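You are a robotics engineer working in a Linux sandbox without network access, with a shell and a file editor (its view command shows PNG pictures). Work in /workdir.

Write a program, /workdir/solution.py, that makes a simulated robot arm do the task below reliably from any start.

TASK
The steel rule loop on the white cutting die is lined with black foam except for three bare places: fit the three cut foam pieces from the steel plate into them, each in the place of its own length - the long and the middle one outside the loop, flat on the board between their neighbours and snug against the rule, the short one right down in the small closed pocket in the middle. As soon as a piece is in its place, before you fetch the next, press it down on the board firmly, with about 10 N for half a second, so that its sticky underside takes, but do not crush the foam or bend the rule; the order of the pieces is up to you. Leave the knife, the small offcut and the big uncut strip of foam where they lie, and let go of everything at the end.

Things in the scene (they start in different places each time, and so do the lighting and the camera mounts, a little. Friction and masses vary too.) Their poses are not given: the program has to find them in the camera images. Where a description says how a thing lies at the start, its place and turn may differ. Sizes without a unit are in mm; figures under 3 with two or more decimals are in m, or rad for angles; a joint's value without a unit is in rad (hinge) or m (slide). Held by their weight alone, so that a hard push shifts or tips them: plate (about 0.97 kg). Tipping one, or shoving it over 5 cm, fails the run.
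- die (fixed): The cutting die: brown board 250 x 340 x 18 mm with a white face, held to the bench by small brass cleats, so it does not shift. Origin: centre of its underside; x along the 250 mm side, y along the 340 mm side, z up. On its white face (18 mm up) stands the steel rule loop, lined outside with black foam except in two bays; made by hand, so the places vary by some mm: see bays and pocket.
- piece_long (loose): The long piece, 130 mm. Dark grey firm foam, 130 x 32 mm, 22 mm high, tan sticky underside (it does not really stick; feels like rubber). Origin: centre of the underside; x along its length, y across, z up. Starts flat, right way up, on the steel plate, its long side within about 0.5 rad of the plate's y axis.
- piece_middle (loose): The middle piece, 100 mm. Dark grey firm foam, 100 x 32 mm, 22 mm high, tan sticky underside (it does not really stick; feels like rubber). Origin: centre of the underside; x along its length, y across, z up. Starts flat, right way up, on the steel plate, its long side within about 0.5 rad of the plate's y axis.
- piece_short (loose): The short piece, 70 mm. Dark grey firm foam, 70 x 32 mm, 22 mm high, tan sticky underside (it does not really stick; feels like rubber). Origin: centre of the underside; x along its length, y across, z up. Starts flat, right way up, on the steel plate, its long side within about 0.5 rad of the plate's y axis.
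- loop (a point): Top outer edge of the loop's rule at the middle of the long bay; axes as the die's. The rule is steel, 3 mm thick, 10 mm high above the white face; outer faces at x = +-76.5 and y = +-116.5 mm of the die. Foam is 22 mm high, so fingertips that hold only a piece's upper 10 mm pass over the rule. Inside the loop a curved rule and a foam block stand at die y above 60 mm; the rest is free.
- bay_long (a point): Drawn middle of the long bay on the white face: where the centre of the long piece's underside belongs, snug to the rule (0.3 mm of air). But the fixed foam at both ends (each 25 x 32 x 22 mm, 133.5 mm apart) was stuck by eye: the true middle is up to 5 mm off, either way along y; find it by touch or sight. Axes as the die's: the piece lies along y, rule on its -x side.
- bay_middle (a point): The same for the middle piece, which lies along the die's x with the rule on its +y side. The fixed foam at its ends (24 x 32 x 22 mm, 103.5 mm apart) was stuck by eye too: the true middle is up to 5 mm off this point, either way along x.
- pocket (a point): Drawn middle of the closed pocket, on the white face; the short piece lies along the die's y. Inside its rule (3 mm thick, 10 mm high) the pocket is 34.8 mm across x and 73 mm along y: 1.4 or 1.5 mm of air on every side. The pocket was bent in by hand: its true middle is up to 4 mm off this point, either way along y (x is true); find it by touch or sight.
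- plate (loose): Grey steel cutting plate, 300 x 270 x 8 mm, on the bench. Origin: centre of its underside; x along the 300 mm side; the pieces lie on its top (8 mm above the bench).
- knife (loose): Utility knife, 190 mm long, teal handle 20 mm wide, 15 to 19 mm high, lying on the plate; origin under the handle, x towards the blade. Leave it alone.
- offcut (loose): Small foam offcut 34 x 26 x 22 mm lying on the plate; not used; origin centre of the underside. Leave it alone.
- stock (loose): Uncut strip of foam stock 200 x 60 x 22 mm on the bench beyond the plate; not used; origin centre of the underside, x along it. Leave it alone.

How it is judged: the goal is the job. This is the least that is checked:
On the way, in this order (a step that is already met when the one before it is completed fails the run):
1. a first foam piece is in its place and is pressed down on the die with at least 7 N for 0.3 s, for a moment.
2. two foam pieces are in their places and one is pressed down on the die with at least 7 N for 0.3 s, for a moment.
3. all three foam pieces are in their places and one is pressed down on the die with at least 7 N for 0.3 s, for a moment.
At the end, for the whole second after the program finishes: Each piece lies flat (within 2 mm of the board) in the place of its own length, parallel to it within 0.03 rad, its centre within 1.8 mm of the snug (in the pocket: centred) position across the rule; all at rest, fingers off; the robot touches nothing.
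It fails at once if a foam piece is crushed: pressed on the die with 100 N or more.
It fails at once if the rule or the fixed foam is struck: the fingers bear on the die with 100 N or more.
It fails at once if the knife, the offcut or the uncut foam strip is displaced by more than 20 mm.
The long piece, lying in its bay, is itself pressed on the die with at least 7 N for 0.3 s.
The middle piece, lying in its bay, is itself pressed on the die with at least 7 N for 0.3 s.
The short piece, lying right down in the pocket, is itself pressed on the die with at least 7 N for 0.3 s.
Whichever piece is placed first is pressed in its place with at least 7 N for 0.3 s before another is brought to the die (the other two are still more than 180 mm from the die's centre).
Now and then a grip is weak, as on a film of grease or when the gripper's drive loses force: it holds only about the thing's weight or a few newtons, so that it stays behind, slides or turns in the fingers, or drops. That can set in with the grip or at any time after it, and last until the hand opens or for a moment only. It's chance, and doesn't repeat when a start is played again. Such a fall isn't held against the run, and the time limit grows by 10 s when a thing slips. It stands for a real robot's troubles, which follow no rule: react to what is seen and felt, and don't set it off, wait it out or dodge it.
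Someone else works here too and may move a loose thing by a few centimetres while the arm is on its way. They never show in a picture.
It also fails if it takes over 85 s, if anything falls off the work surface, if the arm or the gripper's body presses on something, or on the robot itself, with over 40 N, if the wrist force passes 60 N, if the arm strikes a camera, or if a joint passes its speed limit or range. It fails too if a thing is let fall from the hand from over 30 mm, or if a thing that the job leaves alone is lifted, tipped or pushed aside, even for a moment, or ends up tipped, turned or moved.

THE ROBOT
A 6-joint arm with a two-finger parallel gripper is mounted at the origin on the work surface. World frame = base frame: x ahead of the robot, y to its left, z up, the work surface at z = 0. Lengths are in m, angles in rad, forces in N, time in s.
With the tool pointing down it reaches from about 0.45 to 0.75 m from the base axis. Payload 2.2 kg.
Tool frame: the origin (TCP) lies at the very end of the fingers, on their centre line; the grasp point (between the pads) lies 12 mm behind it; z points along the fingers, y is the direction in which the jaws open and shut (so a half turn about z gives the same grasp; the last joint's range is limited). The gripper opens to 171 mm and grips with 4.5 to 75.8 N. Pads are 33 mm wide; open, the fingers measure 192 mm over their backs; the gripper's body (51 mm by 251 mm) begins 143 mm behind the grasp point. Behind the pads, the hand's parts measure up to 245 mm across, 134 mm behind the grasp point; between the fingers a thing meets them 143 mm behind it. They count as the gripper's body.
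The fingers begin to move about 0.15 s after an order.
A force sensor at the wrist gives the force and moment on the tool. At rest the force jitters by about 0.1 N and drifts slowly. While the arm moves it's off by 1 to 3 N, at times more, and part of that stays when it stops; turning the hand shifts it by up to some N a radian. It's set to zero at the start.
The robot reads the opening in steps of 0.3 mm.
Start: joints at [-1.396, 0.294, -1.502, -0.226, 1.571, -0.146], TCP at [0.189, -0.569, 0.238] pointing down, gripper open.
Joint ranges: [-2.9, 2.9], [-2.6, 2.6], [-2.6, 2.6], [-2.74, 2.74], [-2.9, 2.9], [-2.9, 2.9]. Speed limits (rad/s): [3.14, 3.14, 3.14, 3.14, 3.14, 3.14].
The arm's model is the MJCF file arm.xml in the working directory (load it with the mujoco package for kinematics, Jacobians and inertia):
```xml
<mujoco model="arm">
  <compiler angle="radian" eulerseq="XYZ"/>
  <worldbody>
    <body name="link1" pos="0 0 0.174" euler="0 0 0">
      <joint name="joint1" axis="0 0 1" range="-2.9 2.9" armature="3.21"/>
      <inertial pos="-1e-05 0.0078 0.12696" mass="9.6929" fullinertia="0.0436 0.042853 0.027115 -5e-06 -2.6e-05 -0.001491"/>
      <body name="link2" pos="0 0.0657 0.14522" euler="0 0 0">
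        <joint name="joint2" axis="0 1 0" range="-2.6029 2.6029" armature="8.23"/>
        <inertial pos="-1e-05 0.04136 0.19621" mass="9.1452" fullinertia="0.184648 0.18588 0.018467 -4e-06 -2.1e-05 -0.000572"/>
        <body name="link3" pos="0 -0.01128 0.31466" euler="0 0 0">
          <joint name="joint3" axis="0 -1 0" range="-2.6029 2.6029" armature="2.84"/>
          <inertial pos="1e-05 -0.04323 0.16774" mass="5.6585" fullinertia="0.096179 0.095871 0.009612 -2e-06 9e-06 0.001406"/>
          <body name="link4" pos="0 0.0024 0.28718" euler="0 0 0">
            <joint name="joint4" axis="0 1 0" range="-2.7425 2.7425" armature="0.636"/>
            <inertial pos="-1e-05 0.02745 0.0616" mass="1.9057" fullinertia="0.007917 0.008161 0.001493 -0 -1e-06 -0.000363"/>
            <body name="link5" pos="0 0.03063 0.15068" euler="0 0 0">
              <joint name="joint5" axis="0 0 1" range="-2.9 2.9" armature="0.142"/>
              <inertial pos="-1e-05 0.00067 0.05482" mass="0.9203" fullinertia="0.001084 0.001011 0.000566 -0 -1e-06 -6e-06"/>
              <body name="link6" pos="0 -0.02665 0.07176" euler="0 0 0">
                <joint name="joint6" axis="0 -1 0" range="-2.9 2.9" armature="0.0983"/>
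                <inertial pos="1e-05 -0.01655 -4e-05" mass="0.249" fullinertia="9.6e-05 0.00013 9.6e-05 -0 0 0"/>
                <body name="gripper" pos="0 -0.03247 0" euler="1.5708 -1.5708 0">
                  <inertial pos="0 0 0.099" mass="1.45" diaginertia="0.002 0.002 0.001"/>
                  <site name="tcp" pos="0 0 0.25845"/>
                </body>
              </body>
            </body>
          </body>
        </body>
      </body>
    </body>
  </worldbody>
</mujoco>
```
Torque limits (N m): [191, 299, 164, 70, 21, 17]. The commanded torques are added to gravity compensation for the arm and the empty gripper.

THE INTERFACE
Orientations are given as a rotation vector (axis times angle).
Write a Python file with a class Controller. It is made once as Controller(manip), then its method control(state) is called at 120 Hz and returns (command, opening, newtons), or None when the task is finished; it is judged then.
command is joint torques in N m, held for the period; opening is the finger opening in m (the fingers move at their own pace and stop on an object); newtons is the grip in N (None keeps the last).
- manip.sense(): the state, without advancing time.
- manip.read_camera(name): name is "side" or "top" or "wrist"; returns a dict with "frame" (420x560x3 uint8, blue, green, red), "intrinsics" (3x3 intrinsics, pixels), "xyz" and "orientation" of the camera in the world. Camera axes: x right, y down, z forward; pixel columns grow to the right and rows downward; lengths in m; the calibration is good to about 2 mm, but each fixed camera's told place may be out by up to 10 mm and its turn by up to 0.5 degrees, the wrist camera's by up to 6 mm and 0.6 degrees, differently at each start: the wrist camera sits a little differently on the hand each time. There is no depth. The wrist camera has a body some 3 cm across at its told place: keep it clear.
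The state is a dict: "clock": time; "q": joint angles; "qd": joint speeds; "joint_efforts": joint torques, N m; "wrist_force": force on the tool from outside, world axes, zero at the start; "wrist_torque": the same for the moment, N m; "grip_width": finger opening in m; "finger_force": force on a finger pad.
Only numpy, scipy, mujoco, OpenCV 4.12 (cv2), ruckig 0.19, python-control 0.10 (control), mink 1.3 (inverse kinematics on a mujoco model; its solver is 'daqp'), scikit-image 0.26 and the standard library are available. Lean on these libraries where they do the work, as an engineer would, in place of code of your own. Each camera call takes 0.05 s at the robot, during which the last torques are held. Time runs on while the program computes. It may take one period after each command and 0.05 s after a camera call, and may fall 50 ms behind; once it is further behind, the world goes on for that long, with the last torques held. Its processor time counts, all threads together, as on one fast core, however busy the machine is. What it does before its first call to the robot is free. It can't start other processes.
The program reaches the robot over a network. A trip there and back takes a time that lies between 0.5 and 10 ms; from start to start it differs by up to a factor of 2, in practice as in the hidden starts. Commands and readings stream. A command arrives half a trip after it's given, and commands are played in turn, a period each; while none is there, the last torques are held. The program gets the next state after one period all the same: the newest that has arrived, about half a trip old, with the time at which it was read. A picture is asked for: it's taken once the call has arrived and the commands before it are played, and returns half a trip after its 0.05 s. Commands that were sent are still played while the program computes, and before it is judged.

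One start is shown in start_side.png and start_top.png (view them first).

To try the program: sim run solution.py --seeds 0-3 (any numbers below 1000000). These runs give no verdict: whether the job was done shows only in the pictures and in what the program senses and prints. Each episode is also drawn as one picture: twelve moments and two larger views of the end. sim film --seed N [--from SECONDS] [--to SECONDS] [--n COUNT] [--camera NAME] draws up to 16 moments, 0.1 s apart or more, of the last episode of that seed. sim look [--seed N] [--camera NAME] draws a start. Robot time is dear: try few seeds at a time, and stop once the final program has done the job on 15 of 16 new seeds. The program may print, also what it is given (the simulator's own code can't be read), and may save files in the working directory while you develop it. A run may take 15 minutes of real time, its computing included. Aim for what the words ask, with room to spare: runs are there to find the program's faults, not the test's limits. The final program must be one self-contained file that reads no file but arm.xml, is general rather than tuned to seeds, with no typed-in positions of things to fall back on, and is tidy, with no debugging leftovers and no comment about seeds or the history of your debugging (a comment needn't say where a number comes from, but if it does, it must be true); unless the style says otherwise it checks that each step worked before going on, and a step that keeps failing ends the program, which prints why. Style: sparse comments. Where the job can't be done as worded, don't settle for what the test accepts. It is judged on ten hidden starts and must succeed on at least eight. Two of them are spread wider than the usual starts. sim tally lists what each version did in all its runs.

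View /workdir/start_side.png

View /workdir/start_top.png

```bash
cd /workdir; ls -la; cat arm.xml | head -5; sim --help; sim run --help; sim look --help; sim film --help; nproc; python -V
```

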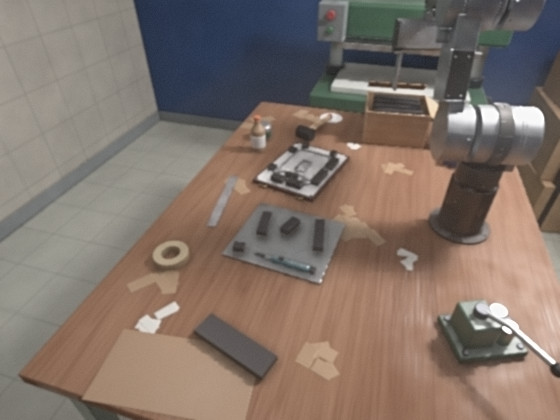

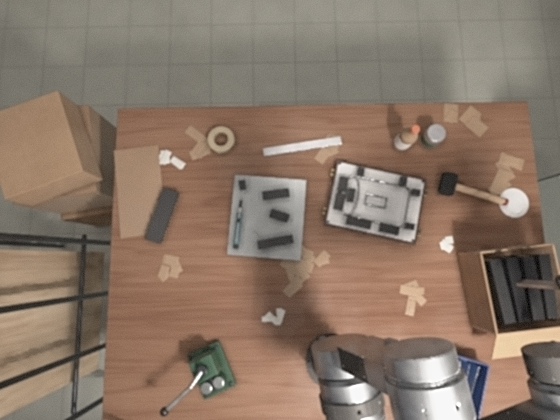

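```text
total 624
drwxr-xr-x  3 agent agent   4096 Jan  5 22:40 .
drwxr-xr-x 23 root  root    4096 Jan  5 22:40 ..
-rw-r--r--  1 agent agent   2104 Jan  1  1970 arm.xml
drwxr-xr-x  2 agent agent   4096 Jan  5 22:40 pics
-rw-r--r--  1 agent agent 297476 Jan  1  1970 start_side.png
-rw-r--r--  1 agent agent 320937 Jan  1  1970 start_top.png
<mujoco model="arm">
  <compiler angle="radian" eulerseq="XYZ"/>
  <worldbody>
    <body name="link1" pos="0 0 0.174" euler="0 0 0">
      <joint name="joint1" axis="0 0 1" range="-2.9 2.9" armature="3.21"/>
usage: sim [-h] {run,look,film,tally} ...

positional arguments:
  {run,look,film,tally}

options:
  -h, --help            show this help message and exit
usage: sim run [-h] [--seeds SEEDS] [--film] program

positional arguments:
  program

options:
  -h, --help     show this help message and exit
  --seeds SEEDS
  --film
usage: sim look [-h] [--seed SEED] [--camera CAMERA]

options:
  -h, --help       show this help message and exit
  --seed SEED
  --camera CAMERA
usage: sim film [-h] [--seed SEED] [--from START] [--to STOP] [--n N]
                [--camera CAMERA]

options:
  -h, --help       show this help message and exit
  --seed SEED
  --from START
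  --to STOP
  --n N
  --camera CAMERA
4
Python 3.13.15
```

```bash
cd /workdir; for s in 1 2 3 4 5 6; do sim look --seed $s --camera top; done; sim look --seed 1 --camera wrist; ls pics; sim tally
```

```text
picture: /workdir/pics/look_1.png
picture: /workdir/pics/look_2.png
picture: /workdir/pics/look_3.png
picture: /workdir/pics/look_4.png
picture: /workdir/pics/look_5.png
picture: /workdir/pics/look_6.png
picture: /workdir/pics/look_7.png
look_1.png
look_2.png
look_3.png
look_4.png
look_5.png
look_6.png
look_7.png
no runs yet
```

```bash
cd /workdir; python -c "
import cv2,numpy as np
im=[cv2.imread(f'pics/look_{i}.png') for i in range(1,8)]
print([i.shape for i in im])
cv2.imwrite('pics/m.png',np.vstack([np.hstack(im[:3]),np.hstack(im[3:6])]))
a=cv2.imread('start_top.png')[140:280,210:440]
cv2.imwrite('pics/z.png',cv2.resize(a,None,fx=6,fy=6,interpolation=cv2.INTER_CUBIC))
"
```

View /workdir/pics/m.png

View /workdir/pics/z.png

View /workdir/pics/look_7.png

```text
[(420, 560, 3), (420, 560, 3), (420, 560, 3), (420, 560, 3), (420, 560, 3), (420, 560, 3), (420, 560, 3)]
```

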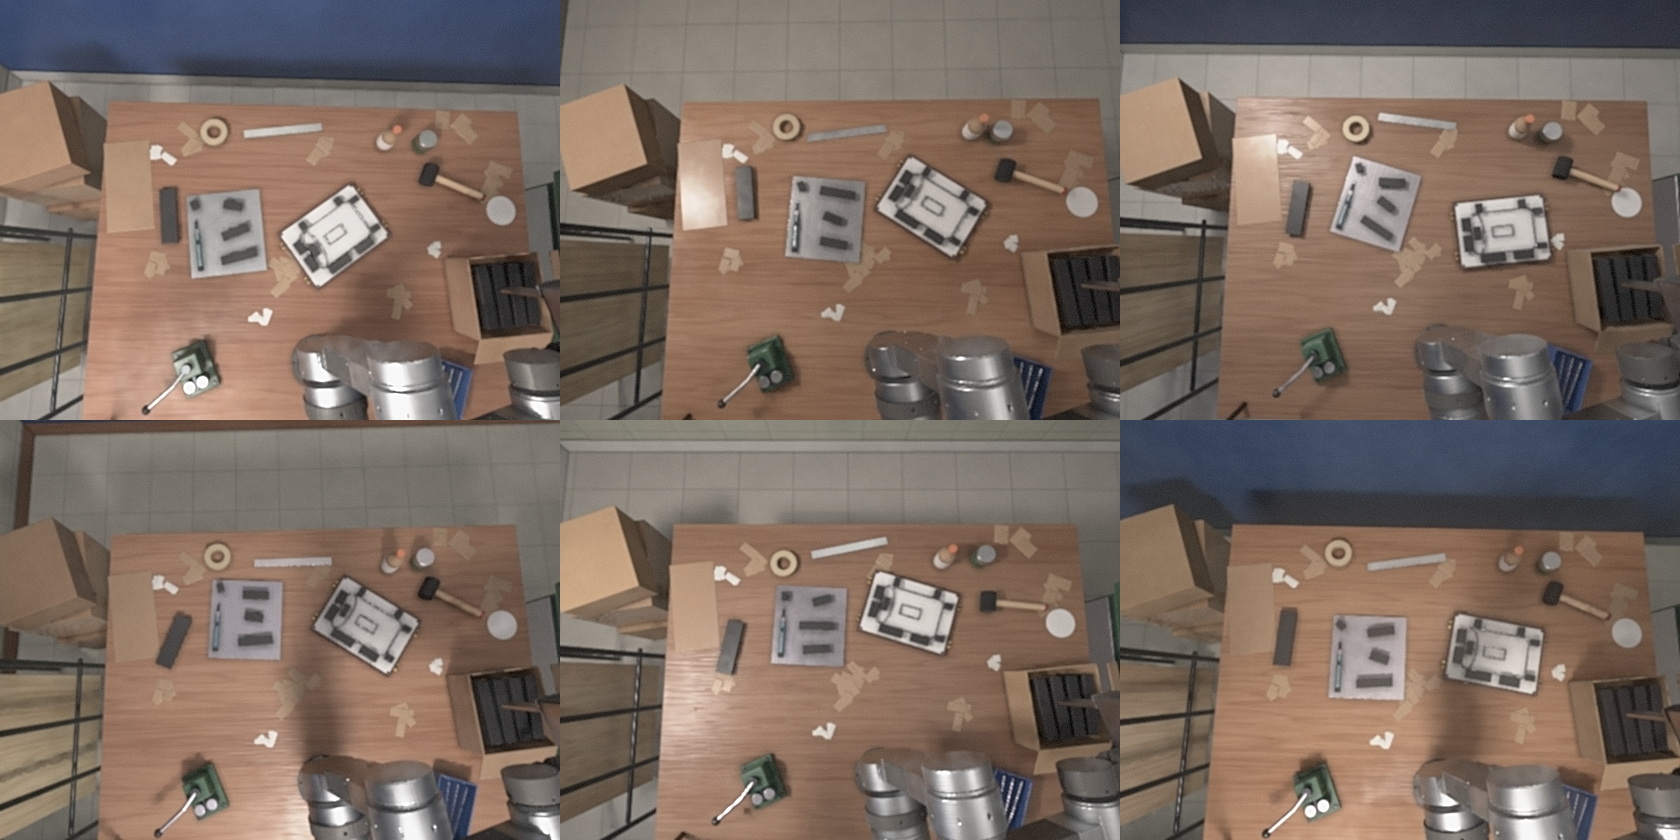

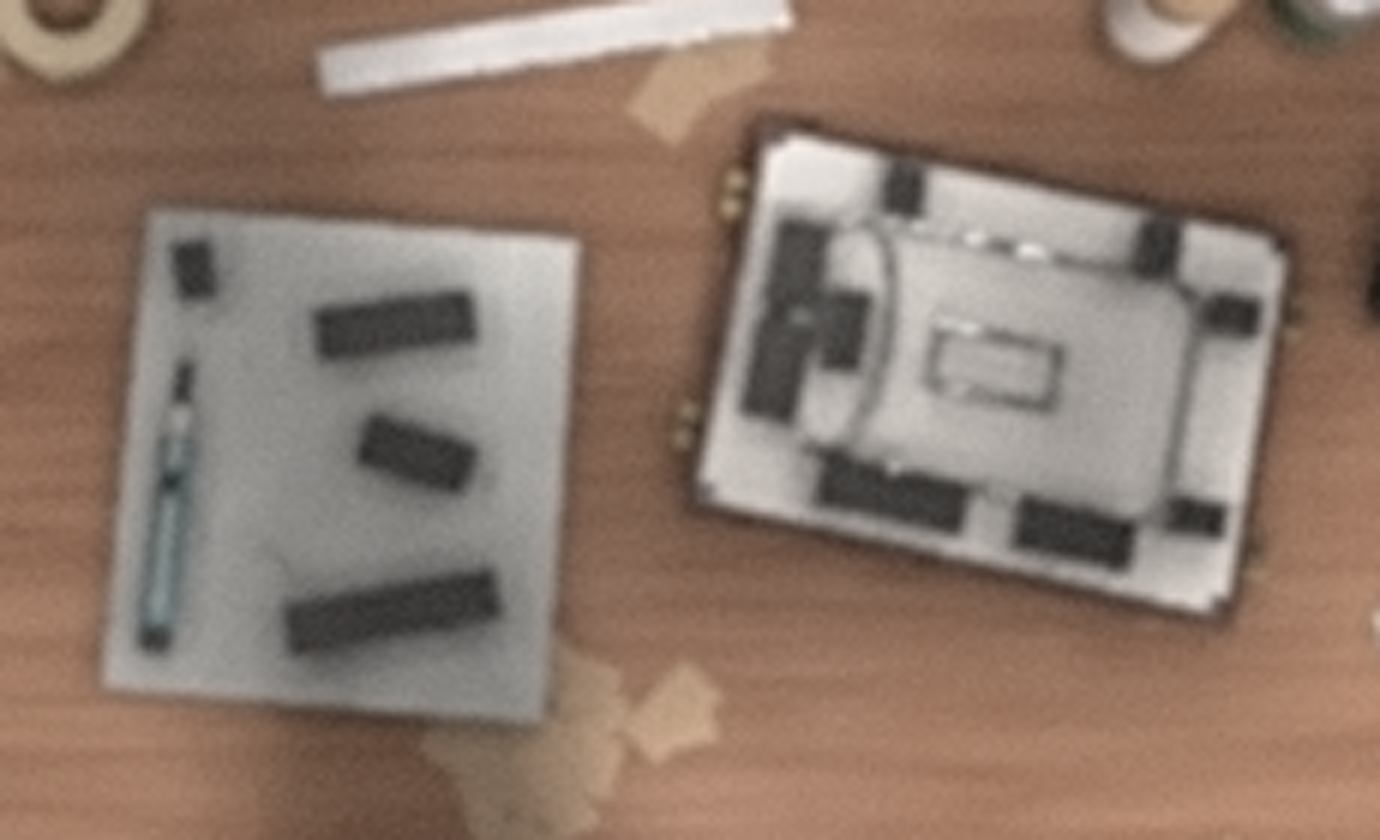

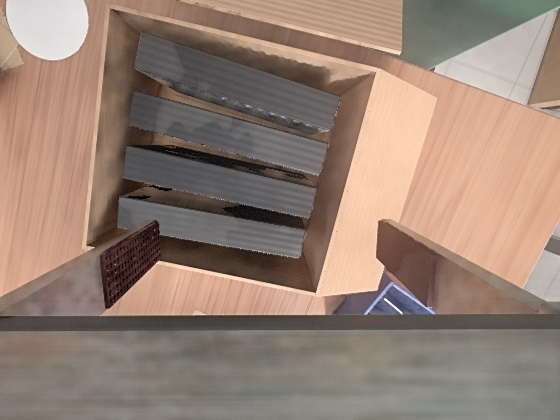

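```bash
cd /workdir; mkdir -p data; cat > probe0.py <<'E'
import numpy as np, pickle, time, os
class Controller:
    def __init__(s, m): s.m=m; s.n=0
    def control(s, st):
        s.n+=1
        if s.n<4:
            print(st); return np.zeros(6),0.171,20
        d={n:s.m.read_camera(n) for n in ('top','side','wrist')}
        d['st']=s.m.sense()
        k=len([f for f in os.listdir('/workdir/data') if f.startswith('p0')])
        pickle.dump(d,open(f'/workdir/data/p0_{k}_{os.getpid()}.pkl','wb'))
        for n in ('top','side','wrist'): print(n,{k:v for k,v in d[n].items() if k!='frame'})
        return None
E
time sim run probe0.py --seeds 1-2; ls data pics
python -c "
import mujoco,numpy as np
m=mujoco.MjModel.from_xml_path('arm.xml');d=mujoco.MjData(m);d.qpos[:]=[-1.396, 0.294, -1.502, -0.226, 1.571, -0.146];mujoco.mj_forward(m,d);print(d.site_xpos,d.site_xmat.reshape(3,3))
M=np.zeros((6,6));print(mujoco.__version__)"
```

```text
seed 1: ran (1.48 s)
  peaks (forces smoothed over 0.04 s; joint_speed as a share of its limit): {'wrist_N': 2.98, 'joint_speed': 0.04}
  printed:
    {'clock': 0.0, 'q': array([-1.39629137,  0.30239979, -1.51287722, -0.21982727,  1.57081534,
           -0.14629915]), 'qd': array([-3.16257236e-04,  3.29763267e-04, -1.45445119e-03, -7.72225155e-05,
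            1.82255632e-03,  1.40686033e-03]), 'joint_efforts': array([ 3.21750579e-03, -4.42508844e+01,  2.85899383e+01, -6.73296265e+00,
            1.77134827e-03,  3.31844251e-03]), 'wrist_force': array([0., 0., 0.]), 'wrist_torque': array([0.0131508 , 0.00876669, 0.00495536]), 'finger_force': 0.0, 'grip_width': 0.171359}
    {'clock': 0.0083, 'q': array([-1.39629064,  0.30239449, -1.51287322, -0.21983066,  1.57081081,
           -0.14630351]), 'qd': array([-0.00054251,  0.00017168, -0.00046455, -0.00184392,  0.00032462,
           -0.00162957]), 'joint_efforts': array([-2.90408687e-03, -4.26738016e+01,  2.80701213e+01, -6.66513882e+00,
           -3.36469989e-03, -1.07219047e-03]), 'wrist_force': array([ 0.05113056, -0.04899843, -0.04600628]), 'wrist_torque': array([0.00146876, 0.00311762, 0.01014124]), 'finger_force': 0.0, 'grip_width': 0.171359}
    {'clock': 0.0167, 'q': array([-1.39629507,  0.3023897 , -1.51286082, -0.21984121,  1.57081198,
           -0.1463032 ]), 'qd': array([-0.00197575, -0.00182997,  0.00055387,  0.00032839, -0.00084303,
            0.00021343]), 'joint_efforts': array([ 1.49548334e-03, -4.26779197e+01,  2.80746210e+01, -6.66509042e+00,
            2.47071613e-03, -1.82061364e-03]), 'wrist_force': array([ 0.01071678, -0.19643686,  0.00155766]), 'wrist_torque': array([-0.00356459, -0.01166062, -0.0123615 ]), 'finger_force': 0.0, 'grip_width': 0.171359}
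    top {'intrinsics': array([[335.2590752 ,   0.        , 278.04801718],
           [  0.        , 335.2590752 , 211.87920527],
           [  0.        ,   0.        ,   1.        ]]), 'xyz': array([0.35317721, 0.17999754, 1.2272114 ]), 'orientation': array([-2.17774501,  2.14339501, -0.17016185])}
    side {'intrinsics': array([[370.62000664,   0.        , 285.81305024],
           [  0.        , 370.62000664, 212.59413238],
           [  0.        ,   0.        ,   1.        ]]), 'xyz': array([0.29401277, 1.03626827, 0.75677084]), 'orientation': array([-0.31541936,  2.71459977, -1.3305771 ])}
    wrist {'intrinsics': array([[309.04130877,   0.        , 270.60497491],
           [  0.        , 309.04130877, 209.61791937],
           [  0.        ,   0.        ,   1.        ]]), 'xyz': array([ 0.2111441 , -0.63023592,  0.46500444]), 'orientation': array([ 0.49231998, -3.05406007, -0.3254804 ])}
seed 2: ran (1.48 s)
  peaks (forces smoothed over 0.04 s; joint_speed as a share of its limit): {'wrist_N': 2.98, 'joint_speed': 0.04}
  printed:
    {'clock': 0.0, 'q': array([-1.39628732,  0.3023999 , -1.51287528, -0.21982456,  1.57081207,
           -0.14629674]), 'qd': array([-0.00052526, -0.00071664,  0.00104252,  0.00059723,  0.00101046,
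           -0.00128787]), 'joint_efforts': array([ 2.46841378e-03, -4.42539806e+01,  2.85880625e+01, -6.73355431e+00,
           -1.79143526e-03, -2.48277835e-03]), 'wrist_force': array([0., 0., 0.]), 'wrist_torque': array([-0.00020188,  0.00191052,  0.00144071]), 'finger_force': 0.0, 'grip_width': 0.171359}
    {'clock': 0.0083, 'q': array([-1.39629185,  0.30240028, -1.51287545, -0.21982752,  1.57081464,
           -0.14630054]), 'qd': array([-0.0003276 ,  0.00039364,  0.00029913,  0.00178924, -0.00158583,
            0.00091378]), 'joint_efforts': array([ 2.46641853e-04, -4.26746853e+01,  2.80694802e+01, -6.66263962e+00,
            1.89459932e-03,  2.71225876e-03]), 'wrist_force': array([ 0.0101496 , -0.00453752,  0.02938327]), 'wrist_torque': array([-0.01344294, -0.00919273,  0.00369889]), 'finger_force': 0.0, 'grip_width': 0.171359}
    {'clock': 0.0167, 'q': array([-1.39629484,  0.30238962, -1.51285972, -0.21984503,  1.57081227,
           -0.14629855]), 'qd': array([-1.77547238e-05, -7.96140407e-05,  1.72805592e-04,  2.33616301e-03,
           -7.86101822e-04, -5.17147522e-04]), 'joint_efforts': array([ 2.70981910e-04, -4.26780117e+01,  2.80724410e+01, -6.66489482e+00,
            5.79153583e-05,  1.33730221e-03]), 'wrist_force': array([0.01461357, 0.01578184, 0.0336881 ]), 'wrist_torque': array([-0.00218996,  0.00187726,  0.01022254]), 'finger_force': 0.0, 'grip_width': 0.171359}
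    top {'intrinsics': array([[335.2590752 ,   0.        , 278.04801718],
           [  0.        , 335.2590752 , 211.87920527],
           [  0.        ,   0.        ,   1.        ]]), 'xyz': array([0.35450272, 0.14942594, 1.23292651]), 'orientation': array([-2.13859133,  2.13917031, -0.10858092])}
    side {'intrinsics': array([[370.62000664,   0.        , 285.81305024],
           [  0.        , 370.62000664, 212.59413238],
           [  0.        ,   0.        ,   1.        ]]), 'xyz': array([0.28011853, 1.04964252, 0.76560069]), 'orientation': array([-0.38241421,  2.69608202, -1.32762297])}
    wrist {'intrinsics': array([[309.04130877,   0.        , 270.60497491],
           [  0.        , 309.04130877, 209.61791937],
           [  0.        ,   0.        ,   1.        ]]), 'xyz': array([ 0.21113845, -0.63024831,  0.46499912]), 'orientation': array([ 0.49231998, -3.05406007, -0.3254804 ])}
seed 1 drawn, picture: /workdir/pics/film_2_1.png
seed 2 drawn, picture: /workdir/pics/film_2_2.png
2 run
data:
p0_0_1344.pkl
p0_1_1345.pkl

pics:
film_2_1.png
film_2_2.png
look_1.png
look_2.png
look_3.png
look_4.png
look_5.png
look_6.png
look_7.png
m.png
z.png
[[ 0.18944908 -0.56953606  0.23885724]] [[ 3.15318815e-01 -9.48985736e-01  3.42542688e-04]
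 [-9.48985446e-01 -3.15318988e-01 -7.47613708e-04]
 [ 8.17484959e-04 -8.93313571e-05 -9.99999662e-01]]
3.10.0

real	0m4.732s
user	0m0.049s
sys	0m0.008s
```

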